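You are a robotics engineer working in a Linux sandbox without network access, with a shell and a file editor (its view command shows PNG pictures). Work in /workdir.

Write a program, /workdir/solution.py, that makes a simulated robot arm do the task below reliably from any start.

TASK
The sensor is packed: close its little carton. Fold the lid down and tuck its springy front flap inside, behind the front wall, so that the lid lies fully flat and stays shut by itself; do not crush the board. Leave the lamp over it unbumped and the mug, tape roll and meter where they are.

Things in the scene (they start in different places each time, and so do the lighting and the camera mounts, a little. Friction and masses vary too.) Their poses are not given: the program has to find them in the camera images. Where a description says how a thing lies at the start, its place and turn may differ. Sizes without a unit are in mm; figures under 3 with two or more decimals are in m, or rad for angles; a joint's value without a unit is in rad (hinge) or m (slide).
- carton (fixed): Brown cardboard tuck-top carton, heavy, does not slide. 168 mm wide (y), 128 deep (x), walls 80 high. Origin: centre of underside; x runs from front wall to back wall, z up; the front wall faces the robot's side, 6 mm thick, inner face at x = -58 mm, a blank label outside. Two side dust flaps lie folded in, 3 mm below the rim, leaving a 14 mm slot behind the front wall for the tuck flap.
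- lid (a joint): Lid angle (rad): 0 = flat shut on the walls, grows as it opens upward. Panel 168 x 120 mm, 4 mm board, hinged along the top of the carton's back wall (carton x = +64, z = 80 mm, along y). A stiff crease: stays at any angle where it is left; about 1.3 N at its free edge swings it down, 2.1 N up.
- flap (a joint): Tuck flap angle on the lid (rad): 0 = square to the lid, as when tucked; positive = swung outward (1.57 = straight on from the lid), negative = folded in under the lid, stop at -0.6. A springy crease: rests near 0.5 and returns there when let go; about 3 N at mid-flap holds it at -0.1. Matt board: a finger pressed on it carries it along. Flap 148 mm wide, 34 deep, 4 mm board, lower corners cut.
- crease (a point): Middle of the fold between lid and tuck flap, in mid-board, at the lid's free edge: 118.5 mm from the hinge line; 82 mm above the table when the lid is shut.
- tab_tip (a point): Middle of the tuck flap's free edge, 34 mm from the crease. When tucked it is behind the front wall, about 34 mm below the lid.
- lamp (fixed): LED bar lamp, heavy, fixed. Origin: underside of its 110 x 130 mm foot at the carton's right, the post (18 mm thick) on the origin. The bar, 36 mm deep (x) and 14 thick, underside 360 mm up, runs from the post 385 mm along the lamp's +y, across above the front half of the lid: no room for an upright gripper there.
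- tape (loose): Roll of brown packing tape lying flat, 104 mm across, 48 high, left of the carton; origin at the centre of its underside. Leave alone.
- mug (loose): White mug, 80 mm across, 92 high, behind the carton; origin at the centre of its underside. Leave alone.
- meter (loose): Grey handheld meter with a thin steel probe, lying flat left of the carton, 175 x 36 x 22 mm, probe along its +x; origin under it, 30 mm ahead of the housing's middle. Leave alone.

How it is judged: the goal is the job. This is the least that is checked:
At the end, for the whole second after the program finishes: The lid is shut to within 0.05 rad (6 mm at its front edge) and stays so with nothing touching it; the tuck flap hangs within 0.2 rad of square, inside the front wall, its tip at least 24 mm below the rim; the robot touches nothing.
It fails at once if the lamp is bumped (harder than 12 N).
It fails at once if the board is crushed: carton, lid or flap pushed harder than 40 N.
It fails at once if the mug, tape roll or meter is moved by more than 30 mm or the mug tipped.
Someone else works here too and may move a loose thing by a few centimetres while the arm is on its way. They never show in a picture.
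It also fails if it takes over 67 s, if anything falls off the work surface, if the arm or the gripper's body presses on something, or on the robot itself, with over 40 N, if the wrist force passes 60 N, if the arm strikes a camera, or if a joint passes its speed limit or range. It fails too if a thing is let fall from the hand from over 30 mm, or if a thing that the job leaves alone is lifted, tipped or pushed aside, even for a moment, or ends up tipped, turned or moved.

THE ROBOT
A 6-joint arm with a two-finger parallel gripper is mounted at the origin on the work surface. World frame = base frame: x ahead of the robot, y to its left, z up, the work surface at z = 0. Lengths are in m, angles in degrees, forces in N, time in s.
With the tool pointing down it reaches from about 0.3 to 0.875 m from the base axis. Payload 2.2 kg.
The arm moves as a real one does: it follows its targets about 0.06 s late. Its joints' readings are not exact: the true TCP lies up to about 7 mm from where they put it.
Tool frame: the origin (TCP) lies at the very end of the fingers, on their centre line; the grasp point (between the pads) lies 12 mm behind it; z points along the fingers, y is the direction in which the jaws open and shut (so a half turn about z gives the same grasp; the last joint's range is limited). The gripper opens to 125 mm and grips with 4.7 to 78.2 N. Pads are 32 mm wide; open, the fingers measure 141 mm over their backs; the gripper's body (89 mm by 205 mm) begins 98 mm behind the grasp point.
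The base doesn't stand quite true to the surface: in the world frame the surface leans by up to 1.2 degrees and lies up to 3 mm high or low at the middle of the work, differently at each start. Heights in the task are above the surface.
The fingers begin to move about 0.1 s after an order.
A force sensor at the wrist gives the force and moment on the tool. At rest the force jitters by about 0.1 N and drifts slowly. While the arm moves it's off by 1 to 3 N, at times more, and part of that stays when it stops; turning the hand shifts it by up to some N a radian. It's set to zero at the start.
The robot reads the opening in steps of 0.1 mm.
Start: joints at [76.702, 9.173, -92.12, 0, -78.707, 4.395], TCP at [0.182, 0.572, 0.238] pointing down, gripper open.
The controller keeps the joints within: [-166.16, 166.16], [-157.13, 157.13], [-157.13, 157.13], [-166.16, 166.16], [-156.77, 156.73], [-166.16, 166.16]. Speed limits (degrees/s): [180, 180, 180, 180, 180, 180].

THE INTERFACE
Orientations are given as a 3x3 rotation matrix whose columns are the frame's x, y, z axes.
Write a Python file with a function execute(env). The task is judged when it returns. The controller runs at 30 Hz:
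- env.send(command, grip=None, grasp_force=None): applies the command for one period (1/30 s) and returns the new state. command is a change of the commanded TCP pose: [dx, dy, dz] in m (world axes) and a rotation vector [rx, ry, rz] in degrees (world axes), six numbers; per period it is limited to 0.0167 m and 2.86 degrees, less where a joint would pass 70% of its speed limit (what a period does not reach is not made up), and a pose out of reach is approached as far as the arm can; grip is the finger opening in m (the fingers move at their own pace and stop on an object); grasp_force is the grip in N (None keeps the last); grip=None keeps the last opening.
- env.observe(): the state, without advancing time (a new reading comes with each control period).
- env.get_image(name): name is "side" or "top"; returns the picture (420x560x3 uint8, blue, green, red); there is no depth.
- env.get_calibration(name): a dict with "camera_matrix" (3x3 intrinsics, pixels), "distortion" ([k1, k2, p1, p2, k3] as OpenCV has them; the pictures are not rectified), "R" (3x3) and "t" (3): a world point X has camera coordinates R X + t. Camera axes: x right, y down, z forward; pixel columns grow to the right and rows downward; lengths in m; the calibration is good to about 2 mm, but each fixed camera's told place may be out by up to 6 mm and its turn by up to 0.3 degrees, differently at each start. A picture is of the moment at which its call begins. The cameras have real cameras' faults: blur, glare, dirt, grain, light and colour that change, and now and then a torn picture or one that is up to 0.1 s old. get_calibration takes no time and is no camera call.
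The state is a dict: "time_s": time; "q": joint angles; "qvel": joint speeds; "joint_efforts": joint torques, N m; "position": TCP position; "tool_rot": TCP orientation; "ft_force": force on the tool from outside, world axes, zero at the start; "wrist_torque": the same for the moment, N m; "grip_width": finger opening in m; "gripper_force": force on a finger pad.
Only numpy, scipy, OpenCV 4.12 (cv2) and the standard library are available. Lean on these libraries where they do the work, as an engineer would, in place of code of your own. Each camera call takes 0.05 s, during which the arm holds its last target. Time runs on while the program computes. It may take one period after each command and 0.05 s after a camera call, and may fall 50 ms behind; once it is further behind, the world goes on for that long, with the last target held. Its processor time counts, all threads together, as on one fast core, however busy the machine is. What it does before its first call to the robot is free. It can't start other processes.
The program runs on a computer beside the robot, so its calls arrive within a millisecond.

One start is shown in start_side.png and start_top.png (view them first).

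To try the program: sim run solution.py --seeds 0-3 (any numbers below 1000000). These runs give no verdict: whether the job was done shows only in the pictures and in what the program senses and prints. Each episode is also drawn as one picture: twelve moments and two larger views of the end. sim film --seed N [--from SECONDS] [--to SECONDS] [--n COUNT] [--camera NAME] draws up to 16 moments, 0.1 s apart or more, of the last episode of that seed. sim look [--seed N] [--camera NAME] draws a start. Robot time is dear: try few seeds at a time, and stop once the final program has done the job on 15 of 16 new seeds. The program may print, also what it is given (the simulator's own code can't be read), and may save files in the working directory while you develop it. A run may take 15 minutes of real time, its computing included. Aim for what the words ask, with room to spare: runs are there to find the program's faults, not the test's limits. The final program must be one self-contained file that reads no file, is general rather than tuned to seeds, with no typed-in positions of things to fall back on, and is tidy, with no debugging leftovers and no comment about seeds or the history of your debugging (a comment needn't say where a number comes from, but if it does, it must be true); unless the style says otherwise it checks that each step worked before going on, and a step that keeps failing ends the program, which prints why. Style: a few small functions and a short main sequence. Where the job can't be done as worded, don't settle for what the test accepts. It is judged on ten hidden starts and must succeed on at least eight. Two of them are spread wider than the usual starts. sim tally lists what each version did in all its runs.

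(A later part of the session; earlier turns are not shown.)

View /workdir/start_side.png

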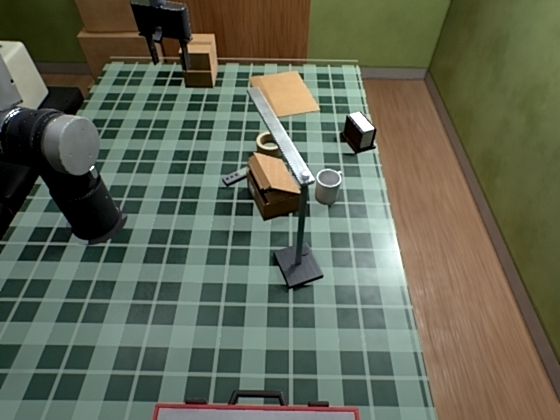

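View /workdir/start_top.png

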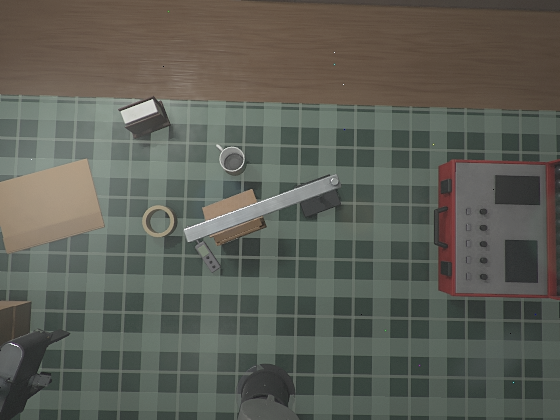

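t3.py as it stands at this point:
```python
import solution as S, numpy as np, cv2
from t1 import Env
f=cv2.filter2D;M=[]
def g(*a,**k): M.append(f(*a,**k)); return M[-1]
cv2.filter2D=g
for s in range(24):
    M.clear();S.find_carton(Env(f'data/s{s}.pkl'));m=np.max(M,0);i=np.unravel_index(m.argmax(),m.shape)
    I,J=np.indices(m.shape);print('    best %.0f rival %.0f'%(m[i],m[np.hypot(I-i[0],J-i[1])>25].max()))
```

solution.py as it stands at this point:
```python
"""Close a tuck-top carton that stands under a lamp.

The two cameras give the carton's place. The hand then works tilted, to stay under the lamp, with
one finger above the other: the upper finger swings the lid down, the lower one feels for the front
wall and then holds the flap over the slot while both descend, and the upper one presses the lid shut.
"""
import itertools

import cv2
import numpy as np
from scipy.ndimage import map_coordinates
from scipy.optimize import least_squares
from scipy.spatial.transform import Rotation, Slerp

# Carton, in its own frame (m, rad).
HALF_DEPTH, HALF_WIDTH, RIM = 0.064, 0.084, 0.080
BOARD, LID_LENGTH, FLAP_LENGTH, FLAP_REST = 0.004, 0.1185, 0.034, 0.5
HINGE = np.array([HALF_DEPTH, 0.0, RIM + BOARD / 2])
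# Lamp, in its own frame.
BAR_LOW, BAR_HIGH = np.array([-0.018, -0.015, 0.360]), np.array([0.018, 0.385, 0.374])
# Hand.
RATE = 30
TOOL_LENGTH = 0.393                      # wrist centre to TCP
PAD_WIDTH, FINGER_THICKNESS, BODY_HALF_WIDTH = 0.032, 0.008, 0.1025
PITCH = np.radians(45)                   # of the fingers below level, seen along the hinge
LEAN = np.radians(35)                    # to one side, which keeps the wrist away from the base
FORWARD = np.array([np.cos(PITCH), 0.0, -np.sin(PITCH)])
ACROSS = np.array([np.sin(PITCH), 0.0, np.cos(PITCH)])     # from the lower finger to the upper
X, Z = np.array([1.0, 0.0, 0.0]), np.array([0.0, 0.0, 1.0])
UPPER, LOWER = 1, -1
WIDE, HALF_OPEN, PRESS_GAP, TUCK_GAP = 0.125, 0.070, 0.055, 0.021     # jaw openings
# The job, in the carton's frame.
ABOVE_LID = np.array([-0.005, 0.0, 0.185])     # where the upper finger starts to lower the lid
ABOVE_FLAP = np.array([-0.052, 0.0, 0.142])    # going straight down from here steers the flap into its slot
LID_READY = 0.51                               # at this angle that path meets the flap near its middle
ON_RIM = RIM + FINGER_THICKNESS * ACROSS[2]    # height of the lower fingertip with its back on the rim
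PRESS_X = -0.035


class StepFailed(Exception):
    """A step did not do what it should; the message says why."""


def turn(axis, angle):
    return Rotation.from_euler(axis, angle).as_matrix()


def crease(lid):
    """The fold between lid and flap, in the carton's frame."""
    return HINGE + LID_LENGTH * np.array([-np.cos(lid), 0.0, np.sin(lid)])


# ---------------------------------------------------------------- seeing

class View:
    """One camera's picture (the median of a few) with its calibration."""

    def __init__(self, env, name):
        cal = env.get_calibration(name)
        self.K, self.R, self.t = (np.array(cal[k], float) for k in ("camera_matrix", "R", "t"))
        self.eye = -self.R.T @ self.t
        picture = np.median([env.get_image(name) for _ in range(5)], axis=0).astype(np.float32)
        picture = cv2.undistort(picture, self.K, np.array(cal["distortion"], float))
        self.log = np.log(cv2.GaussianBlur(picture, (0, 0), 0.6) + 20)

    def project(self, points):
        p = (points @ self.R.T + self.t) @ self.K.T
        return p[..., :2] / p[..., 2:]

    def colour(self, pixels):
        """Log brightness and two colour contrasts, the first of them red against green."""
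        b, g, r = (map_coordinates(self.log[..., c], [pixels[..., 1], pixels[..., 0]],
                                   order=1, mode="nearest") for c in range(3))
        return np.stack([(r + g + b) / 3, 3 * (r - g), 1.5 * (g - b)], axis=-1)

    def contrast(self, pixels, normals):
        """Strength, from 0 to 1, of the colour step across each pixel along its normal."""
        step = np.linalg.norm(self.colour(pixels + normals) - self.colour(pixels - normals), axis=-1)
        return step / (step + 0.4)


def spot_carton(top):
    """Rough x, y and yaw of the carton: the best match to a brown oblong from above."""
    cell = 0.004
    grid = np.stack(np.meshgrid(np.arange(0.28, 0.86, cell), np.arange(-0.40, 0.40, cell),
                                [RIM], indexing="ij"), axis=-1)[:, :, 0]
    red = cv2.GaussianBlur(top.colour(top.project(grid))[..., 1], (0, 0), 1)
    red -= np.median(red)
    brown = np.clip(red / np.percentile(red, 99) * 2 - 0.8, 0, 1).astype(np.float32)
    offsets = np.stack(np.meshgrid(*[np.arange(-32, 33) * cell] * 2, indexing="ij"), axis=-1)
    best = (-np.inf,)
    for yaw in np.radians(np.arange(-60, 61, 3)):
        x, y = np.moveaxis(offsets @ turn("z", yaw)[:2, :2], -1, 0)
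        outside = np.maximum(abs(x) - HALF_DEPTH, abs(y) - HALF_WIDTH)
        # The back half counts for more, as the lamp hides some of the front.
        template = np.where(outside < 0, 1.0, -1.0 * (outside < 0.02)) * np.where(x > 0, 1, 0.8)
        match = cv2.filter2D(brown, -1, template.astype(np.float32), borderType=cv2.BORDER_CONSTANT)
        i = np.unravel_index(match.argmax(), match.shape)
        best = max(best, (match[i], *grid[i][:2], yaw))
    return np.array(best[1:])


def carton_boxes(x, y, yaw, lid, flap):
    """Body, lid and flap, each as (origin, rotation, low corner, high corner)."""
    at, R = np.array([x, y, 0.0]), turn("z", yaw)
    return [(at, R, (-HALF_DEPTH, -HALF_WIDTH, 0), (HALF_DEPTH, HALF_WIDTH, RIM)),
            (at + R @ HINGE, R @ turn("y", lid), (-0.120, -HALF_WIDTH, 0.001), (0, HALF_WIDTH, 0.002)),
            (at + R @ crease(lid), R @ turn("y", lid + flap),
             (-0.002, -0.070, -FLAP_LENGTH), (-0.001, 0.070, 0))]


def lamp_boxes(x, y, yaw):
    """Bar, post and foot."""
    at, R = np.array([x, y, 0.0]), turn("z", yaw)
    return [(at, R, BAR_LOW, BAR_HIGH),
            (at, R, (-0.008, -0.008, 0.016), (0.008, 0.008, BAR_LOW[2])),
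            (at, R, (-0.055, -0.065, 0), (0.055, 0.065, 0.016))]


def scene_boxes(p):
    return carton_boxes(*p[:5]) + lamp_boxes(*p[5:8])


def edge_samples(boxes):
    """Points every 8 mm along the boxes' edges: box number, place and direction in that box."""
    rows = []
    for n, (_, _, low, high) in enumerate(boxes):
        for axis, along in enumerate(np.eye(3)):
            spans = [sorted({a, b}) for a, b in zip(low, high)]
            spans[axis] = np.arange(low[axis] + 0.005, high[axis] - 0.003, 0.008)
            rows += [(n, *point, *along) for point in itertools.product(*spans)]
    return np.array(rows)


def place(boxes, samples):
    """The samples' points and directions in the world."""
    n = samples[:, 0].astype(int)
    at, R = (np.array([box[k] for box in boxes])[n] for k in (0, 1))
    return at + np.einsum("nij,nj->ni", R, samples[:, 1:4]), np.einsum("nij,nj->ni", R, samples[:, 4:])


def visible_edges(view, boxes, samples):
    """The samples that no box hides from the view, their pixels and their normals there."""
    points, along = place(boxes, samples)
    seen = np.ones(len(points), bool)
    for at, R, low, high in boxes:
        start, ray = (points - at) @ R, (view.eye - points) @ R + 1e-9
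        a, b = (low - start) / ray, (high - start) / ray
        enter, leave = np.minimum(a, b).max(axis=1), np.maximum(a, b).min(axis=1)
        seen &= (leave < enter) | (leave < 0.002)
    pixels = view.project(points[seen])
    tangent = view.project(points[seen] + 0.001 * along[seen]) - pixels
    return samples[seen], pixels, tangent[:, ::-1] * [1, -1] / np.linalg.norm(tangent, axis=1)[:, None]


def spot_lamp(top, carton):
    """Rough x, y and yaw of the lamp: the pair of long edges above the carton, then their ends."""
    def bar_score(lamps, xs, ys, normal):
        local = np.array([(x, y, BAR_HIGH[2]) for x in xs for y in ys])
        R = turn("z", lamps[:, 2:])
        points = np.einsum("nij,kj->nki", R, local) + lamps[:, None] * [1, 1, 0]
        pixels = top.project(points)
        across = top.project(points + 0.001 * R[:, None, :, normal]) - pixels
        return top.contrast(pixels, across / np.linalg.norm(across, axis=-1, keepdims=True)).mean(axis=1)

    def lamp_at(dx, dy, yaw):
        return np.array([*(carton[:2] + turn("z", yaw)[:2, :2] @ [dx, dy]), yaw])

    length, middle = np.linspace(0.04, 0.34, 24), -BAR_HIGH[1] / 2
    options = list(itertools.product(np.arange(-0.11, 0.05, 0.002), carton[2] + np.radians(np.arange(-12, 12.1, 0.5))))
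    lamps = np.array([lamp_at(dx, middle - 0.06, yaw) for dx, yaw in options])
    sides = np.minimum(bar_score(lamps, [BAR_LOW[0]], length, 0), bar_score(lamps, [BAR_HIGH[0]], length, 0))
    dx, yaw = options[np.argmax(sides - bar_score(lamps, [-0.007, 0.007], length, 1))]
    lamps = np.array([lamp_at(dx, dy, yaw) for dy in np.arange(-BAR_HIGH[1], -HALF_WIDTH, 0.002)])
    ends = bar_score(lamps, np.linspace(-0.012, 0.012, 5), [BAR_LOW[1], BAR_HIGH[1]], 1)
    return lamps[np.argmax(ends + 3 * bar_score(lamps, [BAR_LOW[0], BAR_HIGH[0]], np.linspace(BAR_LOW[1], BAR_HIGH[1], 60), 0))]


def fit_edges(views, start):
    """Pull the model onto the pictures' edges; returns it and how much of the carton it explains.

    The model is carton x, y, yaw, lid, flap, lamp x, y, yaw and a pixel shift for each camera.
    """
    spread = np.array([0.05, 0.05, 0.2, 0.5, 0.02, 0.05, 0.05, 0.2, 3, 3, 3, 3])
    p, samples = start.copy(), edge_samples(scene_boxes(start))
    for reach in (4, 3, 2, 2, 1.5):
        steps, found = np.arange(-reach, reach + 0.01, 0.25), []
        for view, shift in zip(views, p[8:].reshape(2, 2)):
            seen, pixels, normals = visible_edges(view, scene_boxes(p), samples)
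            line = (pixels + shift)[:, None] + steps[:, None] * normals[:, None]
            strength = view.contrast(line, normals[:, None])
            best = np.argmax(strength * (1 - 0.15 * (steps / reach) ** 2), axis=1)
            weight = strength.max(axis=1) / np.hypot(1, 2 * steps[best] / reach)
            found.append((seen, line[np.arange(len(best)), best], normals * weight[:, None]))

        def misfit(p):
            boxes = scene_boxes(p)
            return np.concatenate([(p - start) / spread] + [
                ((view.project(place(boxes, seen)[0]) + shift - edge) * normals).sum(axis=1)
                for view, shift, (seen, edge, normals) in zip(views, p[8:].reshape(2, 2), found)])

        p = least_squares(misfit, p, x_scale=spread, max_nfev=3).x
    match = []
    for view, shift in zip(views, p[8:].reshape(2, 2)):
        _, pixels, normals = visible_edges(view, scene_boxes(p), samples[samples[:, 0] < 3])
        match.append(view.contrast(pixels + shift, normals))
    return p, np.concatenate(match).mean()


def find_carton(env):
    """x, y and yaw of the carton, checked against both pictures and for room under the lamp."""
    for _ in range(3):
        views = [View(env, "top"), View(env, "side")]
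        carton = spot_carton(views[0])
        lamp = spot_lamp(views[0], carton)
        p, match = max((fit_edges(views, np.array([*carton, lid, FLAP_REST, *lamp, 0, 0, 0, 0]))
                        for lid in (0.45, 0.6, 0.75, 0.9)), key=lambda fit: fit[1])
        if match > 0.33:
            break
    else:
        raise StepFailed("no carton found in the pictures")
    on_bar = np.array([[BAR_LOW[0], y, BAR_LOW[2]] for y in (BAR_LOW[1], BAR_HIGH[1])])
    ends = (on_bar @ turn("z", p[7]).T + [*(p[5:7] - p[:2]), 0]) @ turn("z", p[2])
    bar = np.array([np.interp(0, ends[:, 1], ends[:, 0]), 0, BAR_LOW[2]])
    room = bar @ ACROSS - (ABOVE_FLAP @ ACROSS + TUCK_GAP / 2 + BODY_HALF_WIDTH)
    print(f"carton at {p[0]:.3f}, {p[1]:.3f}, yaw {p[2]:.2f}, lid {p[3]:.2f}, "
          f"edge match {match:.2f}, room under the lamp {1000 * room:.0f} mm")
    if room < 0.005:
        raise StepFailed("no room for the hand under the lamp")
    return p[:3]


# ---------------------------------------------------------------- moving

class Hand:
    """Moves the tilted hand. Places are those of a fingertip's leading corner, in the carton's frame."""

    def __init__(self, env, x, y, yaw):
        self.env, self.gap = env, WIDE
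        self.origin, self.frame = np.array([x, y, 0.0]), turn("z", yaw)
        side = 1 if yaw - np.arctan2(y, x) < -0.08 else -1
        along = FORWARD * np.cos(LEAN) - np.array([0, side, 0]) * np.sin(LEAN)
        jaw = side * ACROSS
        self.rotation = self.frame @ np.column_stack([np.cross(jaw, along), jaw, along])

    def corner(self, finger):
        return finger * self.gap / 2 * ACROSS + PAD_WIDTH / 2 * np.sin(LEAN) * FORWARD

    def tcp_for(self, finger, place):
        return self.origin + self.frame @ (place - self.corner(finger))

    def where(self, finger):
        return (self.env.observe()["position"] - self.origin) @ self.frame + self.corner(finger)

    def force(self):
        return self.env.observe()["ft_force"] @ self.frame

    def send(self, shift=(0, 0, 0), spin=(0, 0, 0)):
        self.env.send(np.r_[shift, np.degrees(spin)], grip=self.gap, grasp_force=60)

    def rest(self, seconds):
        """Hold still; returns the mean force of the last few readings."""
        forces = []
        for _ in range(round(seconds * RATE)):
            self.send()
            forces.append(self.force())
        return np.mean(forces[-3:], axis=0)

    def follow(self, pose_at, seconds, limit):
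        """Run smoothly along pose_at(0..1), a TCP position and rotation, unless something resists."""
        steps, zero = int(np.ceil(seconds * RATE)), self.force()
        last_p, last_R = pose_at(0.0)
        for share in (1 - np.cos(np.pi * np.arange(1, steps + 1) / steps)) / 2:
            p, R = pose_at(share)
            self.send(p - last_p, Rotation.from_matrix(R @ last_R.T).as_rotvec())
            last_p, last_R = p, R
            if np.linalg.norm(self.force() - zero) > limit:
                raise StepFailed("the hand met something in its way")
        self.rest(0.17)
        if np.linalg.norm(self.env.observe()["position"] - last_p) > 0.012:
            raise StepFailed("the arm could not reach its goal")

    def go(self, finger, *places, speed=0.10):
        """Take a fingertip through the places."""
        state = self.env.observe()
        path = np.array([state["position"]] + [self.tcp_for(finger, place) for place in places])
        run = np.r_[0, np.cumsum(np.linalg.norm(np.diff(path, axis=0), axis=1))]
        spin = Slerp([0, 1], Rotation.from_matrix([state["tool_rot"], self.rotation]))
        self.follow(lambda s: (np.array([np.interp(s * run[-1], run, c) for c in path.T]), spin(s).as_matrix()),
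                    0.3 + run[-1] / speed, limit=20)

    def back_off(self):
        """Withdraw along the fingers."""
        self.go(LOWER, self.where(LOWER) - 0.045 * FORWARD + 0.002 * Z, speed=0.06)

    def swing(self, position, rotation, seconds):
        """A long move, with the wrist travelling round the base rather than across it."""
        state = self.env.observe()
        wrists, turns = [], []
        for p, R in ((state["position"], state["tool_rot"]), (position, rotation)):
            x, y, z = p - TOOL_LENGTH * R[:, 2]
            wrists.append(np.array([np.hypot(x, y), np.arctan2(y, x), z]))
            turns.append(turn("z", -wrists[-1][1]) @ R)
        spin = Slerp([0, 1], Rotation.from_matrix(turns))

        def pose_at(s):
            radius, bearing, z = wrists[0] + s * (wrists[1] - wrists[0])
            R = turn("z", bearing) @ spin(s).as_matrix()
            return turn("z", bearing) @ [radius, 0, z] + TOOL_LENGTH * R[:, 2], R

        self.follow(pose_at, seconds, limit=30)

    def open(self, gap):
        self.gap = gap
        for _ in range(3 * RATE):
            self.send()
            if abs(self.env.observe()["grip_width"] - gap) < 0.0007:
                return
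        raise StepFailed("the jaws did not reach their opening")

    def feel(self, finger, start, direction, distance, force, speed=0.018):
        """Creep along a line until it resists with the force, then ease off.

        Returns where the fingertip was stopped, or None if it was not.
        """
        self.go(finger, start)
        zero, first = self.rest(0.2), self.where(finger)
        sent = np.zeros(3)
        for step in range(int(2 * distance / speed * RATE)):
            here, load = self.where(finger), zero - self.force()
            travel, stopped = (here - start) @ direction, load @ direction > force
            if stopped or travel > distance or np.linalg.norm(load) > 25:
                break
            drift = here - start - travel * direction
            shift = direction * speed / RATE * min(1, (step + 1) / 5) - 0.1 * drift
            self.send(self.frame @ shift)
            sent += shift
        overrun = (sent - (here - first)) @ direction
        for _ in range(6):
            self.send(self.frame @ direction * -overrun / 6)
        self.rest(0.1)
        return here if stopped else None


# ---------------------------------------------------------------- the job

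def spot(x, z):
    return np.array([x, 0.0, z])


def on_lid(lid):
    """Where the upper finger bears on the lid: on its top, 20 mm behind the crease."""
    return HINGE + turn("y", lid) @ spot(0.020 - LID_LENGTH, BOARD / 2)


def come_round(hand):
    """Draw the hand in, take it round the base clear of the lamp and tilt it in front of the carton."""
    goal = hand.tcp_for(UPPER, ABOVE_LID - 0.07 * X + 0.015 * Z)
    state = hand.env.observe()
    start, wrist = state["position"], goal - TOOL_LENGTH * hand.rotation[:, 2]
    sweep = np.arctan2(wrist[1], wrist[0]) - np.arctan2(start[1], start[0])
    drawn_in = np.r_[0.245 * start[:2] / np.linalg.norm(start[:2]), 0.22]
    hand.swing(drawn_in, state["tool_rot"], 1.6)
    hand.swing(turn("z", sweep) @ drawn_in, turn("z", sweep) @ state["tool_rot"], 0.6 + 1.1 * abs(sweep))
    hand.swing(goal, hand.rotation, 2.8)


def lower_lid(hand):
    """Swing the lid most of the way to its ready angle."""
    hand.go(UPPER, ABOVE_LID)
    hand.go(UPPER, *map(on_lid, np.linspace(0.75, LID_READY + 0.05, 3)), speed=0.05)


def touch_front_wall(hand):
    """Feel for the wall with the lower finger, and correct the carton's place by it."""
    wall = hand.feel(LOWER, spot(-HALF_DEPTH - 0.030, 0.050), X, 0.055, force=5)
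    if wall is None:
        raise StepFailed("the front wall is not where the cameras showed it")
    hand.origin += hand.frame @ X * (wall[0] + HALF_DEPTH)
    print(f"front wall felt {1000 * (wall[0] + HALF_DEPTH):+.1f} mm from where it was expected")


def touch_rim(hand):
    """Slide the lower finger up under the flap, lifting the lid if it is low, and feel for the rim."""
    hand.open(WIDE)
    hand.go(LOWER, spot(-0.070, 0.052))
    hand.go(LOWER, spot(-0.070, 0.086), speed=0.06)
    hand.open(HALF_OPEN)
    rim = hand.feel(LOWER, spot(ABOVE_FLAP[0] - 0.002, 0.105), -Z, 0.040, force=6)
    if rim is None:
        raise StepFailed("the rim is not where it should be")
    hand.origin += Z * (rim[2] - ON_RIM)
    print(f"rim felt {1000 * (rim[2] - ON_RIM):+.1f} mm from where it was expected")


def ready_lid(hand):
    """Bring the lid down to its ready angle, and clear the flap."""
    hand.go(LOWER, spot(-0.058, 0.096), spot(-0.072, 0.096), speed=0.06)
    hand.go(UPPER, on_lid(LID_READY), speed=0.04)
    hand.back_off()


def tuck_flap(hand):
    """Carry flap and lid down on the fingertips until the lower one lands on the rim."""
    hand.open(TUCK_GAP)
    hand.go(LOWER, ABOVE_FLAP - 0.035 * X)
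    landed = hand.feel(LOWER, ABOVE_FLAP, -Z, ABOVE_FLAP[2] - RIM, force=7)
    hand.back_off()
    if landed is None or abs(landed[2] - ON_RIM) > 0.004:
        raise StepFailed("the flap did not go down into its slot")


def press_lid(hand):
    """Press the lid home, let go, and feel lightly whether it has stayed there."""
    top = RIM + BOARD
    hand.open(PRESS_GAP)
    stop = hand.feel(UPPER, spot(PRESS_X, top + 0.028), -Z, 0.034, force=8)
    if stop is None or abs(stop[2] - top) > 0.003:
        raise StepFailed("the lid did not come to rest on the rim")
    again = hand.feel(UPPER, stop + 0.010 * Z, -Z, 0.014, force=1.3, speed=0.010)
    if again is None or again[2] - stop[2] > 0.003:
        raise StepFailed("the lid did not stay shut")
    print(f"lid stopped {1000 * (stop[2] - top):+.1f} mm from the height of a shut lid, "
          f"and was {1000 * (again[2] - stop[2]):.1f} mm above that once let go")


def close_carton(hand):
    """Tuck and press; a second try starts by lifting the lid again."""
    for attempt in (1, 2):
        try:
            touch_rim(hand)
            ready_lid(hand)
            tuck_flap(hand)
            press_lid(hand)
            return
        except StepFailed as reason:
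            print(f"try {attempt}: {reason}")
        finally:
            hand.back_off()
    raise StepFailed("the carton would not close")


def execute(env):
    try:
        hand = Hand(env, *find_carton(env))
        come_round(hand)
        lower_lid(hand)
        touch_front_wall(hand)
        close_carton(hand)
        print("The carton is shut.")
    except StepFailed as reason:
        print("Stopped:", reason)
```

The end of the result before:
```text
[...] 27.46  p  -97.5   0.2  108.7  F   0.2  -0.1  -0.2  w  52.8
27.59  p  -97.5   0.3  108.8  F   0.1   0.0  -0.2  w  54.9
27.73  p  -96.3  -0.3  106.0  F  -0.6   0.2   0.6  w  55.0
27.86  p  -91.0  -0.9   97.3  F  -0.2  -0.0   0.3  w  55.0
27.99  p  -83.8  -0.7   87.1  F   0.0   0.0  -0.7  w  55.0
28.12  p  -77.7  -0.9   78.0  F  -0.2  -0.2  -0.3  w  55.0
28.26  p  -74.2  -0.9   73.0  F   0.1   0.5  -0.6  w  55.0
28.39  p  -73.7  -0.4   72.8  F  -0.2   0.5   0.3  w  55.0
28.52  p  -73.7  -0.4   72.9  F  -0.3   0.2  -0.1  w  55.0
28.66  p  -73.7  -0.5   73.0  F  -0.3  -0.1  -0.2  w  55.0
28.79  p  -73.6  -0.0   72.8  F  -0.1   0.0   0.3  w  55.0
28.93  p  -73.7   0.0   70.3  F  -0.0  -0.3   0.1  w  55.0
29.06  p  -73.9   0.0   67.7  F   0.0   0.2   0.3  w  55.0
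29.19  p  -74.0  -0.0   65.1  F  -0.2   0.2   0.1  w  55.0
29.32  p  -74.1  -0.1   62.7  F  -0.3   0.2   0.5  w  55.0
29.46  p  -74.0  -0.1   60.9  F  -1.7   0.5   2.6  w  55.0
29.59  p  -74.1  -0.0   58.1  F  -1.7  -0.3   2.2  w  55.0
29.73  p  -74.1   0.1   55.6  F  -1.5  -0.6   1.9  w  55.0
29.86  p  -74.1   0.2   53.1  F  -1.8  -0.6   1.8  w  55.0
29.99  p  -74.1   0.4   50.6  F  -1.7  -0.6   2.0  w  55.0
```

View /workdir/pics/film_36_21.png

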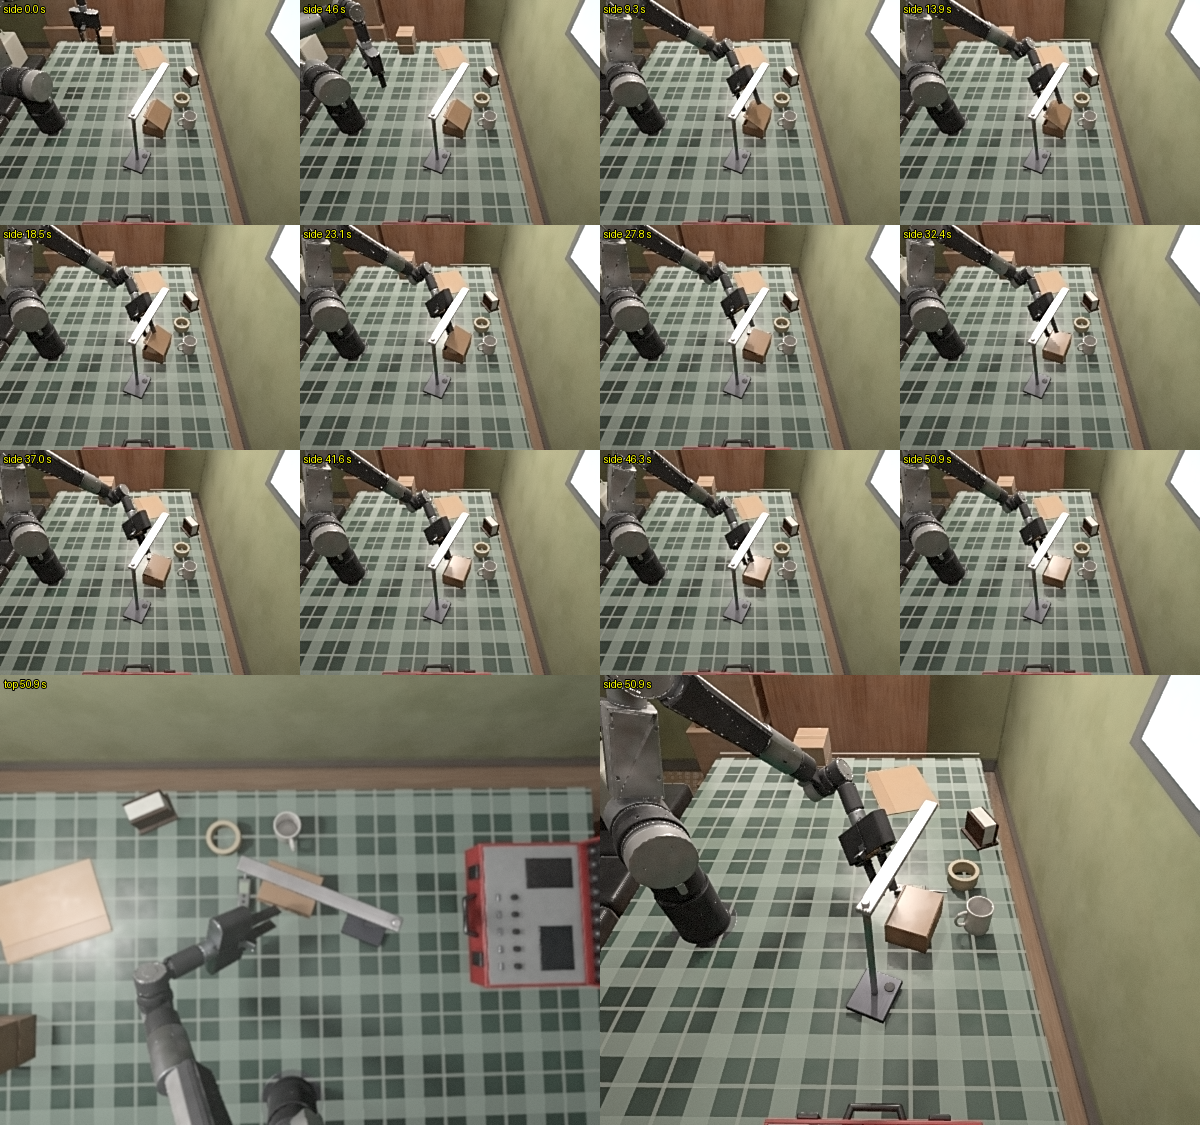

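```bash
cd /workdir; python3 - <<'E'
s=open('solution.py').read()
def rep(a,b):
    global s
    assert a in s,a
    s=s.replace(a,b)
rep('''            drift = here - start - travel * direction
            shift = direction * speed / RATE * min(1, (step + 1) / 5) - 0.1 * drift
''','''            shift = direction * speed / RATE * min(1, (step + 1) / 5)
            if np.linalg.norm(load) < 9:     # hold the line, but give way when wedged
                shift -= 0.1 * (here - start - travel * direction)
''')
rep('''        overrun = (sent - (here - first)) @ direction
        for _ in range(6):
            self.send(self.frame @ direction * -overrun / 6)
''','''        overrun = sent - (here - first)
        for _ in range(5):
            self.send(self.frame @ -overrun / 5)
''')
rep("np.array([-0.052, 0.0, 0.142]) ","np.array([-0.0526, 0.0, 0.142])")
rep("spot(ABOVE_FLAP[0] - 0.002, 0.105)","spot(-0.054, 0.105)")
rep('''one finger above the other: the upper finger swings the lid down, the lower one feels for the front
wall and then holds the flap over the slot while both descend, and the upper one presses the lid shut.
''','''one finger above the other. The upper finger swings the lid part of the way down; the lower one feels
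for the front wall and its rim, then folds the flap in and carries it down into the slot; the upper
one presses the lid home.
''')
rep('''    lamps = np.array([lamp_at(dx, dy, yaw) for dy in np.arange(-BAR_HIGH[1], -HALF_WIDTH, 0.002)])
    ends = bar_score(lamps, np.linspace(-0.012, 0.012, 5), [BAR_LOW[1], BAR_HIGH[1]], 1)
    return lamps[np.argmax(ends + 3 * bar_score(lamps, [BAR_LOW[0], BAR_HIGH[0]], np.linspace(BAR_LOW[1], BAR_HIGH[1], 60), 0))]
''','''    lamps = np.array([lamp_at(dx, dy, yaw) for dy in np.arange(-BAR_HIGH[1], -HALF_WIDTH, 0.002)])
    ends = bar_score(lamps, np.linspace(-0.012, 0.012, 5), [BAR_LOW[1], BAR_HIGH[1]], 1)
    sides = bar_score(lamps, [BAR_LOW[0], BAR_HIGH[0]], np.linspace(BAR_LOW[1], BAR_HIGH[1], 60), 0)
    return lamps[np.argmax(ends + 3 * sides)]
''')
rep('''    length, middle = np.linspace(0.04, 0.34, 24), -BAR_HIGH[1] / 2
    options = list(itertools.product(np.arange(-0.11, 0.05, 0.002), carton[2] + np.radians(np.arange(-12, 12.1, 0.5))))
    lamps = np.array([lamp_at(dx, middle - 0.06, yaw) for dx, yaw in options])
''','''    length = np.linspace(0.04, 0.34, 24)
    yaws = carton[2] + np.radians(np.arange(-12, 12.1, 0.5))
    options = list(itertools.product(np.arange(-0.11, 0.05, 0.002), yaws))
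    lamps = np.array([lamp_at(dx, -(BAR_HIGH[1] + HALF_WIDTH) / 2, yaw) for dx, yaw in options])
''')
rep("returns it and how much of the carton it explains.","returns it and the mean contrast along its carton.")
rep('''        side = 1 if''','''        # Lean to the side towards which the carton's front is already turned: the elbow folds less.
        side = 1 if''')
rep('''    on_bar = np.array''','''    # Room between the bar's lower front edge and the top of the gripper's body at its highest.
    on_bar = np.array''')
rep("def scene_boxes(p):\n","def scene_boxes(p):\n    \"\"\"The carton's three boxes, then the lamp's.\"\"\"\n")
rep("def spot(x, z):\n",'def midway(x, z):\n    """A place halfway across the carton\'s width."""\n')
import re
s=re.sub(r'\bspot\(','midway(',s)
open('solution.py','w').write(s)
E
OMP_NUM_THREADS=1 python3 t3.py | grep carton | cut -c1-100 | head -24; cat solution.py; sim run solution.py --seeds 100-103 --film
```

```text
carton at 0.522, -0.025, yaw -0.41, lid 0.58, edge match 0.55, room under the lamp 46 mm
carton at 0.555, 0.088, yaw 0.36, lid 0.55, edge match 0.54, room under the lamp 49 mm
carton at 0.585, 0.036, yaw -0.34, lid 0.52, edge match 0.47, room under the lamp 58 mm
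carton at 0.634, -0.053, yaw 0.07, lid 1.08, edge match 0.54, room under the lamp 49 mm
carton at 0.636, -0.007, yaw -0.35, lid 0.64, edge match 0.47, room under the lamp 58 mm
carton at 0.565, 0.136, yaw -0.20, lid 0.45, edge match 0.54, room under the lamp 52 mm
carton at 0.516, -0.121, yaw -0.10, lid 0.63, edge match 0.56, room under the lamp 58 mm
carton at 0.514, 0.101, yaw -0.24, lid 0.69, edge match 0.48, room under the lamp 35 mm
carton at 0.496, 0.074, yaw 0.23, lid 0.70, edge match 0.51, room under the lamp 57 mm
carton at 0.638, 0.044, yaw 0.20, lid 0.66, edge match 0.46, room under the lamp 44 mm
carton at 0.640, -0.125, yaw -0.29, lid 0.75, edge match 0.45, room under the lamp 40 mm
carton at 0.481, 0.000, yaw -0.38, lid 0.65, edge match 0.46, room under the lamp 50 mm
carton at 0.627, 0.135, yaw -0.27, lid 0.51, edge match 0.56, room under the lamp 54 mm
carton at 0.567, 0.080, yaw -0.22, lid 0.60, edge match 0.56, room under the lamp 53 mm
carton at 0.529, 0.036, yaw 0.30, lid 0.54, edge match 0.57, room under the lamp 45 mm
carton at 0.631, -0.003, yaw -0.39, lid 0.77, edge match 0.49, room under the lamp 53 mm
carton at 0.550, -0.016, yaw -0.14, lid 0.53, edge match 0.59, room under the lamp 41 mm
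carton at 0.605, -0.078, yaw -0.11, lid 0.52, edge match 0.52, room under the lamp 40 mm
carton at 0.604, 0.104, yaw -0.35, lid 0.62, edge match 0.48, room under the lamp 51 mm
carton at 0.650, 0.094, yaw -0.36, lid 0.77, edge match 0.57, room under the lamp 42 mm
carton at 0.592, -0.001, yaw 0.02, lid 0.49, edge match 0.59, room under the lamp 33 mm
carton at 0.665, 0.004, yaw -0.34, lid 0.57, edge match 0.46, room under the lamp 59 mm
carton at 0.511, -0.183, yaw 0.14, lid 0.64, edge match 0.53, room under the lamp 40 mm
carton at 0.644, 0.028, yaw -0.31, lid 0.73, edge match 0.52, room under the lamp 52 mm
"""Close a tuck-top carton that stands under a lamp.

The two cameras give the carton's place. The hand then works tilted, to stay under the lamp, with
one finger above the other. The upper finger swings the lid part of the way down; the lower one feels
for the front wall and its rim, then folds the flap in and carries it down into the slot; the upper
one presses the lid home.
"""
import itertools

import cv2
import numpy as np
from scipy.ndimage import map_coordinates
from scipy.optimize import least_squares
from scipy.spatial.transform import Rotation, Slerp

# Carton, in its own frame (m, rad).
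HALF_DEPTH, HALF_WIDTH, RIM = 0.064, 0.084, 0.080
BOARD, LID_LENGTH, FLAP_LENGTH, FLAP_REST = 0.004, 0.1185, 0.034, 0.5
HINGE = np.array([HALF_DEPTH, 0.0, RIM + BOARD / 2])
# Lamp, in its own frame.
BAR_LOW, BAR_HIGH = np.array([-0.018, -0.015, 0.360]), np.array([0.018, 0.385, 0.374])
# Hand.
RATE = 30
TOOL_LENGTH = 0.393                      # wrist centre to TCP
PAD_WIDTH, FINGER_THICKNESS, BODY_HALF_WIDTH = 0.032, 0.008, 0.1025
PITCH = np.radians(45)                   # of the fingers below level, seen along the hinge
LEAN = np.radians(35)                    # to one side, which keeps the wrist away from the base
FORWARD = np.array([np.cos(PITCH), 0.0, -np.sin(PITCH)])
ACROSS = np.array([np.sin(PITCH), 0.0, np.cos(PITCH)])     # from the lower finger to the upper
X, Z = np.array([1.0, 0.0, 0.0]), np.array([0.0, 0.0, 1.0])
UPPER, LOWER = 1, -1
WIDE, HALF_OPEN, PRESS_GAP, TUCK_GAP = 0.125, 0.070, 0.055, 0.021     # jaw openings
# The job, in the carton's frame.
ABOVE_LID = np.array([-0.005, 0.0, 0.185])     # where the upper finger starts to lower the lid
ABOVE_FLAP = np.array([-0.0526, 0.0, 0.142])   # going straight down from here steers the flap into its slot
LID_READY = 0.51                               # at this angle that path meets the flap near its middle
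ON_RIM = RIM + FINGER_THICKNESS * ACROSS[2]    # height of the lower fingertip with its back on the rim
PRESS_X = -0.035


class StepFailed(Exception):
    """A step did not do what it should; the message says why."""


def turn(axis, angle):
    return Rotation.from_euler(axis, angle).as_matrix()


def crease(lid):
    """The fold between lid and flap, in the carton's frame."""
    return HINGE + LID_LENGTH * np.array([-np.cos(lid), 0.0, np.sin(lid)])


# ---------------------------------------------------------------- seeing

class View:
    """One camera's picture (the median of a few) with its calibration."""

    def __init__(self, env, name):
        cal = env.get_calibration(name)
        self.K, self.R, self.t = (np.array(cal[k], float) for k in ("camera_matrix", "R", "t"))
        self.eye = -self.R.T @ self.t
        picture = np.median([env.get_image(name) for _ in range(5)], axis=0).astype(np.float32)
        picture = cv2.undistort(picture, self.K, np.array(cal["distortion"], float))
        self.log = np.log(cv2.GaussianBlur(picture, (0, 0), 0.6) + 20)

    def project(self, points):
        p = (points @ self.R.T + self.t) @ self.K.T
        return p[..., :2] / p[..., 2:]

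    def colour(self, pixels):
        """Log brightness and two colour contrasts, the first of them red against green."""
        b, g, r = (map_coordinates(self.log[..., c], [pixels[..., 1], pixels[..., 0]],
                                   order=1, mode="nearest") for c in range(3))
        return np.stack([(r + g + b) / 3, 3 * (r - g), 1.5 * (g - b)], axis=-1)

    def contrast(self, pixels, normals):
        """Strength, from 0 to 1, of the colour step across each pixel along its normal."""
        step = np.linalg.norm(self.colour(pixels + normals) - self.colour(pixels - normals), axis=-1)
        return step / (step + 0.4)


def spot_carton(top):
    """Rough x, y and yaw of the carton: the best match to a brown oblong from above."""
    cell = 0.004
    grid = np.stack(np.meshgrid(np.arange(0.28, 0.86, cell), np.arange(-0.40, 0.40, cell),
                                [RIM], indexing="ij"), axis=-1)[:, :, 0]
    red = cv2.GaussianBlur(top.colour(top.project(grid))[..., 1], (0, 0), 1)
    red -= np.median(red)
    brown = np.clip(red / np.percentile(red, 99) * 2 - 0.8, 0, 1).astype(np.float32)
    offsets = np.stack(np.meshgrid(*[np.arange(-32, 33) * cell] * 2, indexing="ij"), axis=-1)
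    best = (-np.inf,)
    for yaw in np.radians(np.arange(-60, 61, 3)):
        x, y = np.moveaxis(offsets @ turn("z", yaw)[:2, :2], -1, 0)
        outside = np.maximum(abs(x) - HALF_DEPTH, abs(y) - HALF_WIDTH)
        # The back half counts for more, as the lamp hides some of the front.
        template = np.where(outside < 0, 1.0, -1.0 * (outside < 0.02)) * np.where(x > 0, 1, 0.8)
        match = cv2.filter2D(brown, -1, template.astype(np.float32), borderType=cv2.BORDER_CONSTANT)
        i = np.unravel_index(match.argmax(), match.shape)
        best = max(best, (match[i], *grid[i][:2], yaw))
    return np.array(best[1:])


def carton_boxes(x, y, yaw, lid, flap):
    """Body, lid and flap, each as (origin, rotation, low corner, high corner)."""
    at, R = np.array([x, y, 0.0]), turn("z", yaw)
    return [(at, R, (-HALF_DEPTH, -HALF_WIDTH, 0), (HALF_DEPTH, HALF_WIDTH, RIM)),
            (at + R @ HINGE, R @ turn("y", lid), (-0.120, -HALF_WIDTH, 0.001), (0, HALF_WIDTH, 0.002)),
            (at + R @ crease(lid), R @ turn("y", lid + flap),
             (-0.002, -0.070, -FLAP_LENGTH), (-0.001, 0.070, 0))]


def lamp_boxes(x, y, yaw):
    """Bar, post and foot."""
    at, R = np.array([x, y, 0.0]), turn("z", yaw)
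    return [(at, R, BAR_LOW, BAR_HIGH),
            (at, R, (-0.008, -0.008, 0.016), (0.008, 0.008, BAR_LOW[2])),
            (at, R, (-0.055, -0.065, 0), (0.055, 0.065, 0.016))]


def scene_boxes(p):
    """The carton's three boxes, then the lamp's."""
    return carton_boxes(*p[:5]) + lamp_boxes(*p[5:8])


def edge_samples(boxes):
    """Points every 8 mm along the boxes' edges: box number, place and direction in that box."""
    rows = []
    for n, (_, _, low, high) in enumerate(boxes):
        for axis, along in enumerate(np.eye(3)):
            spans = [sorted({a, b}) for a, b in zip(low, high)]
            spans[axis] = np.arange(low[axis] + 0.005, high[axis] - 0.003, 0.008)
            rows += [(n, *point, *along) for point in itertools.product(*spans)]
    return np.array(rows)


def place(boxes, samples):
    """The samples' points and directions in the world."""
    n = samples[:, 0].astype(int)
    at, R = (np.array([box[k] for box in boxes])[n] for k in (0, 1))
    return at + np.einsum("nij,nj->ni", R, samples[:, 1:4]), np.einsum("nij,nj->ni", R, samples[:, 4:])


def visible_edges(view, boxes, samples):
    """The samples that no box hides from the view, their pixels and their normals there."""
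    points, along = place(boxes, samples)
    seen = np.ones(len(points), bool)
    for at, R, low, high in boxes:
        start, ray = (points - at) @ R, (view.eye - points) @ R + 1e-9
        a, b = (low - start) / ray, (high - start) / ray
        enter, leave = np.minimum(a, b).max(axis=1), np.maximum(a, b).min(axis=1)
        seen &= (leave < enter) | (leave < 0.002)
    pixels = view.project(points[seen])
    tangent = view.project(points[seen] + 0.001 * along[seen]) - pixels
    return samples[seen], pixels, tangent[:, ::-1] * [1, -1] / np.linalg.norm(tangent, axis=1)[:, None]


def spot_lamp(top, carton):
    """Rough x, y and yaw of the lamp: the pair of long edges above the carton, then their ends."""
    def bar_score(lamps, xs, ys, normal):
        local = np.array([(x, y, BAR_HIGH[2]) for x in xs for y in ys])
        R = turn("z", lamps[:, 2:])
        points = np.einsum("nij,kj->nki", R, local) + lamps[:, None] * [1, 1, 0]
        pixels = top.project(points)
        across = top.project(points + 0.001 * R[:, None, :, normal]) - pixels
        return top.contrast(pixels, across / np.linalg.norm(across, axis=-1, keepdims=True)).mean(axis=1)

    def lamp_at(dx, dy, yaw):
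        return np.array([*(carton[:2] + turn("z", yaw)[:2, :2] @ [dx, dy]), yaw])

    length = np.linspace(0.04, 0.34, 24)
    yaws = carton[2] + np.radians(np.arange(-12, 12.1, 0.5))
    options = list(itertools.product(np.arange(-0.11, 0.05, 0.002), yaws))
    lamps = np.array([lamp_at(dx, -(BAR_HIGH[1] + HALF_WIDTH) / 2, yaw) for dx, yaw in options])
    sides = np.minimum(bar_score(lamps, [BAR_LOW[0]], length, 0), bar_score(lamps, [BAR_HIGH[0]], length, 0))
    dx, yaw = options[np.argmax(sides - bar_score(lamps, [-0.007, 0.007], length, 1))]
    lamps = np.array([lamp_at(dx, dy, yaw) for dy in np.arange(-BAR_HIGH[1], -HALF_WIDTH, 0.002)])
    ends = bar_score(lamps, np.linspace(-0.012, 0.012, 5), [BAR_LOW[1], BAR_HIGH[1]], 1)
    sides = bar_score(lamps, [BAR_LOW[0], BAR_HIGH[0]], np.linspace(BAR_LOW[1], BAR_HIGH[1], 60), 0)
    return lamps[np.argmax(ends + 3 * sides)]


def fit_edges(views, start):
    """Pull the model onto the pictures' edges; returns it and the mean contrast along its carton.

    The model is carton x, y, yaw, lid, flap, lamp x, y, yaw and a pixel shift for each camera.
    """
    spread = np.array([0.05, 0.05, 0.2, 0.5, 0.02, 0.05, 0.05, 0.2, 3, 3, 3, 3])
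    p, samples = start.copy(), edge_samples(scene_boxes(start))
    for reach in (4, 3, 2, 2, 1.5):
        steps, found = np.arange(-reach, reach + 0.01, 0.25), []
        for view, shift in zip(views, p[8:].reshape(2, 2)):
            seen, pixels, normals = visible_edges(view, scene_boxes(p), samples)
            line = (pixels + shift)[:, None] + steps[:, None] * normals[:, None]
            strength = view.contrast(line, normals[:, None])
            best = np.argmax(strength * (1 - 0.15 * (steps / reach) ** 2), axis=1)
            weight = strength.max(axis=1) / np.hypot(1, 2 * steps[best] / reach)
            found.append((seen, line[np.arange(len(best)), best], normals * weight[:, None]))

        def misfit(p):
            boxes = scene_boxes(p)
            return np.concatenate([(p - start) / spread] + [
                ((view.project(place(boxes, seen)[0]) + shift - edge) * normals).sum(axis=1)
                for view, shift, (seen, edge, normals) in zip(views, p[8:].reshape(2, 2), found)])

        p = least_squares(misfit, p, x_scale=spread, max_nfev=3).x
    match = []
    for view, shift in zip(views, p[8:].reshape(2, 2)):
        _, pixels, normals = visible_edges(view, scene_boxes(p), samples[samples[:, 0] < 3])
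        match.append(view.contrast(pixels + shift, normals))
    return p, np.concatenate(match).mean()


def find_carton(env):
    """x, y and yaw of the carton, checked against both pictures and for room under the lamp."""
    for _ in range(3):
        views = [View(env, "top"), View(env, "side")]
        carton = spot_carton(views[0])
        lamp = spot_lamp(views[0], carton)
        p, match = max((fit_edges(views, np.array([*carton, lid, FLAP_REST, *lamp, 0, 0, 0, 0]))
                        for lid in (0.45, 0.6, 0.75, 0.9)), key=lambda fit: fit[1])
        if match > 0.33:
            break
    else:
        raise StepFailed("no carton found in the pictures")
    # Room between the bar's lower front edge and the top of the gripper's body at its highest.
    on_bar = np.array([[BAR_LOW[0], y, BAR_LOW[2]] for y in (BAR_LOW[1], BAR_HIGH[1])])
    ends = (on_bar @ turn("z", p[7]).T + [*(p[5:7] - p[:2]), 0]) @ turn("z", p[2])
    bar = np.array([np.interp(0, ends[:, 1], ends[:, 0]), 0, BAR_LOW[2]])
    room = bar @ ACROSS - (ABOVE_FLAP @ ACROSS + TUCK_GAP / 2 + BODY_HALF_WIDTH)
    print(f"carton at {p[0]:.3f}, {p[1]:.3f}, yaw {p[2]:.2f}, lid {p[3]:.2f}, "
          f"edge match {match:.2f}, room under the lamp {1000 * room:.0f} mm")
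    if room < 0.005:
        raise StepFailed("no room for the hand under the lamp")
    return p[:3]


# ---------------------------------------------------------------- moving

class Hand:
    """Moves the tilted hand. Places are those of a fingertip's leading corner, in the carton's frame."""

    def __init__(self, env, x, y, yaw):
        self.env, self.gap = env, WIDE
        self.origin, self.frame = np.array([x, y, 0.0]), turn("z", yaw)
        # Lean to the side towards which the carton's front is already turned: the elbow folds less.
        side = 1 if yaw - np.arctan2(y, x) < -0.08 else -1
        along = FORWARD * np.cos(LEAN) - np.array([0, side, 0]) * np.sin(LEAN)
        jaw = side * ACROSS
        self.rotation = self.frame @ np.column_stack([np.cross(jaw, along), jaw, along])

    def corner(self, finger):
        return finger * self.gap / 2 * ACROSS + PAD_WIDTH / 2 * np.sin(LEAN) * FORWARD

    def tcp_for(self, finger, place):
        return self.origin + self.frame @ (place - self.corner(finger))

    def where(self, finger):
        return (self.env.observe()["position"] - self.origin) @ self.frame + self.corner(finger)

    def force(self):
        return self.env.observe()["ft_force"] @ self.frame

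    def send(self, shift=(0, 0, 0), spin=(0, 0, 0)):
        self.env.send(np.r_[shift, np.degrees(spin)], grip=self.gap, grasp_force=60)

    def rest(self, seconds):
        """Hold still; returns the mean force of the last few readings."""
        forces = []
        for _ in range(round(seconds * RATE)):
            self.send()
            forces.append(self.force())
        return np.mean(forces[-3:], axis=0)

    def follow(self, pose_at, seconds, limit):
        """Run smoothly along pose_at(0..1), a TCP position and rotation, unless something resists."""
        steps, zero = int(np.ceil(seconds * RATE)), self.force()
        last_p, last_R = pose_at(0.0)
        for share in (1 - np.cos(np.pi * np.arange(1, steps + 1) / steps)) / 2:
            p, R = pose_at(share)
            self.send(p - last_p, Rotation.from_matrix(R @ last_R.T).as_rotvec())
            last_p, last_R = p, R
            if np.linalg.norm(self.force() - zero) > limit:
                raise StepFailed("the hand met something in its way")
        self.rest(0.17)
        if np.linalg.norm(self.env.observe()["position"] - last_p) > 0.012:
            raise StepFailed("the arm could not reach its goal")

    def go(self, finger, *places, speed=0.10):
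        """Take a fingertip through the places."""
        state = self.env.observe()
        path = np.array([state["position"]] + [self.tcp_for(finger, place) for place in places])
        run = np.r_[0, np.cumsum(np.linalg.norm(np.diff(path, axis=0), axis=1))]
        spin = Slerp([0, 1], Rotation.from_matrix([state["tool_rot"], self.rotation]))
        self.follow(lambda s: (np.array([np.interp(s * run[-1], run, c) for c in path.T]), spin(s).as_matrix()),
                    0.3 + run[-1] / speed, limit=20)

    def back_off(self):
        """Withdraw along the fingers."""
        self.go(LOWER, self.where(LOWER) - 0.045 * FORWARD + 0.002 * Z, speed=0.06)

    def swing(self, position, rotation, seconds):
        """A long move, with the wrist travelling round the base rather than across it."""
        state = self.env.observe()
        wrists, turns = [], []
        for p, R in ((state["position"], state["tool_rot"]), (position, rotation)):
            x, y, z = p - TOOL_LENGTH * R[:, 2]
            wrists.append(np.array([np.hypot(x, y), np.arctan2(y, x), z]))
            turns.append(turn("z", -wrists[-1][1]) @ R)
        spin = Slerp([0, 1], Rotation.from_matrix(turns))

        def pose_at(s):
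            radius, bearing, z = wrists[0] + s * (wrists[1] - wrists[0])
            R = turn("z", bearing) @ spin(s).as_matrix()
            return turn("z", bearing) @ [radius, 0, z] + TOOL_LENGTH * R[:, 2], R

        self.follow(pose_at, seconds, limit=30)

    def open(self, gap):
        self.gap = gap
        for _ in range(3 * RATE):
            self.send()
            if abs(self.env.observe()["grip_width"] - gap) < 0.0007:
                return
        raise StepFailed("the jaws did not reach their opening")

    def feel(self, finger, start, direction, distance, force, speed=0.018):
        """Creep along a line until it resists with the force, then ease off.

        Returns where the fingertip was stopped, or None if it was not.
        """
        self.go(finger, start)
        zero, first = self.rest(0.2), self.where(finger)
        sent = np.zeros(3)
        for step in range(int(2 * distance / speed * RATE)):
            here, load = self.where(finger), zero - self.force()
            travel, stopped = (here - start) @ direction, load @ direction > force
            if stopped or travel > distance or np.linalg.norm(load) > 25:
                break
            shift = direction * speed / RATE * min(1, (step + 1) / 5)
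            if np.linalg.norm(load) < 9:     # hold the line, but give way when wedged
                shift -= 0.1 * (here - start - travel * direction)
            self.send(self.frame @ shift)
            sent += shift
        overrun = sent - (here - first)
        for _ in range(5):
            self.send(self.frame @ -overrun / 5)
        self.rest(0.1)
        return here if stopped else None


# ---------------------------------------------------------------- the job

def midway(x, z):
    """A place halfway across the carton's width."""
    return np.array([x, 0.0, z])


def on_lid(lid):
    """Where the upper finger bears on the lid: on its top, 20 mm behind the crease."""
    return HINGE + turn("y", lid) @ midway(0.020 - LID_LENGTH, BOARD / 2)


def come_round(hand):
    """Draw the hand in, take it round the base clear of the lamp and tilt it in front of the carton."""
    goal = hand.tcp_for(UPPER, ABOVE_LID - 0.07 * X + 0.015 * Z)
    state = hand.env.observe()
    start, wrist = state["position"], goal - TOOL_LENGTH * hand.rotation[:, 2]
    sweep = np.arctan2(wrist[1], wrist[0]) - np.arctan2(start[1], start[0])
    drawn_in = np.r_[0.245 * start[:2] / np.linalg.norm(start[:2]), 0.22]
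    hand.swing(drawn_in, state["tool_rot"], 1.6)
    hand.swing(turn("z", sweep) @ drawn_in, turn("z", sweep) @ state["tool_rot"], 0.6 + 1.1 * abs(sweep))
    hand.swing(goal, hand.rotation, 2.8)


def lower_lid(hand):
    """Swing the lid most of the way to its ready angle."""
    hand.go(UPPER, ABOVE_LID)
    hand.go(UPPER, *map(on_lid, np.linspace(0.75, LID_READY + 0.05, 3)), speed=0.05)


def touch_front_wall(hand):
    """Feel for the wall with the lower finger, and correct the carton's place by it."""
    wall = hand.feel(LOWER, midway(-HALF_DEPTH - 0.030, 0.050), X, 0.055, force=5)
    if wall is None:
        raise StepFailed("the front wall is not where the cameras showed it")
    hand.origin += hand.frame @ X * (wall[0] + HALF_DEPTH)
    print(f"front wall felt {1000 * (wall[0] + HALF_DEPTH):+.1f} mm from where it was expected")


def touch_rim(hand):
    """Slide the lower finger up under the flap, lifting the lid if it is low, and feel for the rim."""
    hand.open(WIDE)
    hand.go(LOWER, midway(-0.070, 0.052))
    hand.go(LOWER, midway(-0.070, 0.086), speed=0.06)
    hand.open(HALF_OPEN)
    rim = hand.feel(LOWER, midway(-0.054, 0.105), -Z, 0.040, force=6)
    if rim is None:
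        raise StepFailed("the rim is not where it should be")
    hand.origin += Z * (rim[2] - ON_RIM)
    print(f"rim felt {1000 * (rim[2] - ON_RIM):+.1f} mm from where it was expected")


def ready_lid(hand):
    """Bring the lid down to its ready angle, and clear the flap."""
    hand.go(LOWER, midway(-0.058, 0.096), midway(-0.072, 0.096), speed=0.06)
    hand.go(UPPER, on_lid(LID_READY), speed=0.04)
    hand.back_off()


def tuck_flap(hand):
    """Carry flap and lid down on the fingertips until the lower one lands on the rim."""
    hand.open(TUCK_GAP)
    hand.go(LOWER, ABOVE_FLAP - 0.035 * X)
    landed = hand.feel(LOWER, ABOVE_FLAP, -Z, ABOVE_FLAP[2] - RIM, force=7)
    hand.back_off()
    if landed is None or abs(landed[2] - ON_RIM) > 0.004:
        raise StepFailed("the flap did not go down into its slot")


def press_lid(hand):
    """Press the lid home, let go, and feel lightly whether it has stayed there."""
    top = RIM + BOARD
    hand.open(PRESS_GAP)
    stop = hand.feel(UPPER, midway(PRESS_X, top + 0.028), -Z, 0.034, force=8)
    if stop is None or abs(stop[2] - top) > 0.003:
        raise StepFailed("the lid did not come to rest on the rim")
    again = hand.feel(UPPER, stop + 0.010 * Z, -Z, 0.014, force=1.3, speed=0.010)
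    if again is None or again[2] - stop[2] > 0.003:
        raise StepFailed("the lid did not stay shut")
    print(f"lid stopped {1000 * (stop[2] - top):+.1f} mm from the height of a shut lid, "
          f"and was {1000 * (again[2] - stop[2]):.1f} mm above that once let go")


def close_carton(hand):
    """Tuck and press; a second try starts by lifting the lid again."""
    for attempt in (1, 2):
        try:
            touch_rim(hand)
            ready_lid(hand)
            tuck_flap(hand)
            press_lid(hand)
            return
        except StepFailed as reason:
            print(f"try {attempt}: {reason}")
        finally:
            hand.back_off()
    raise StepFailed("the carton would not close")


def execute(env):
    try:
        hand = Hand(env, *find_carton(env))
        come_round(hand)
        lower_lid(hand)
        touch_front_wall(hand)
        close_carton(hand)
        print("The carton is shut.")
    except StepFailed as reason:
        print("Stopped:", reason)
seed 100: ran (35.52 s, 1.02 s of it while the program computed)
  peaks (forces smoothed over 0.04 s; joint_speed as a share of its limit): {'wrist_N': 14.72, 'joint_speed': 0.31}
  printed:
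    carton at 0.606, -0.018, yaw -0.38, lid 0.66, edge match 0.52, room under the lamp 46 mm
    front wall felt -11.4 mm from where it was expected
    rim felt -6.0 mm from where it was expected
    lid stopped -0.7 mm from the height of a shut lid, and was 0.7 mm above that once let go
    The carton is shut.
seed 101: ran (38.84 s, 0.88 s of it while the program computed)
  peaks (forces smoothed over 0.04 s; joint_speed as a share of its limit): {'wrist_N': 14.47, 'joint_speed': 0.36}
  printed:
    carton at 0.576, -0.145, yaw 0.08, lid 0.61, edge match 0.56, room under the lamp 46 mm
    front wall felt +18.9 mm from where it was expected
    rim felt -7.6 mm from where it was expected
    lid stopped +1.3 mm from the height of a shut lid, and was 0.6 mm above that once let go
    The carton is shut.
seed 102: ran (35.03 s, 0.89 s of it while the program computed)
  peaks (forces smoothed over 0.04 s; joint_speed as a share of its limit): {'wrist_N': 15.82, 'joint_speed': 0.31}
  printed:
    carton at 0.486, 0.031, yaw -0.17, lid 0.72, edge match 0.52, room under the lamp 48 mm
    front wall felt -9.3 mm from where it was expected
    rim felt -6.2 mm from where it was expected
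    lid stopped -0.3 mm from the height of a shut lid, and was 0.7 mm above that once let go
    The carton is shut.
seed 103: ran (38.69 s, 0.89 s of it while the program computed)
  peaks (forces smoothed over 0.04 s; joint_speed as a share of its limit): {'wrist_N': 13.44, 'joint_speed': 0.37}
  printed:
    carton at 0.493, -0.092, yaw 0.31, lid 0.63, edge match 0.54, room under the lamp 49 mm
    front wall felt +12.3 mm from where it was expected
    rim felt -9.0 mm from where it was expected
    lid stopped +1.0 mm from the height of a shut lid, and was 0.7 mm above that once let go
    The carton is shut.
seed 100 drawn, picture: /workdir/pics/film_41_100.png
seed 101 drawn, picture: /workdir/pics/film_41_101.png
seed 102 drawn, picture: /workdir/pics/film_41_102.png
seed 103 drawn, picture: /workdir/pics/film_41_103.png
4 run
```

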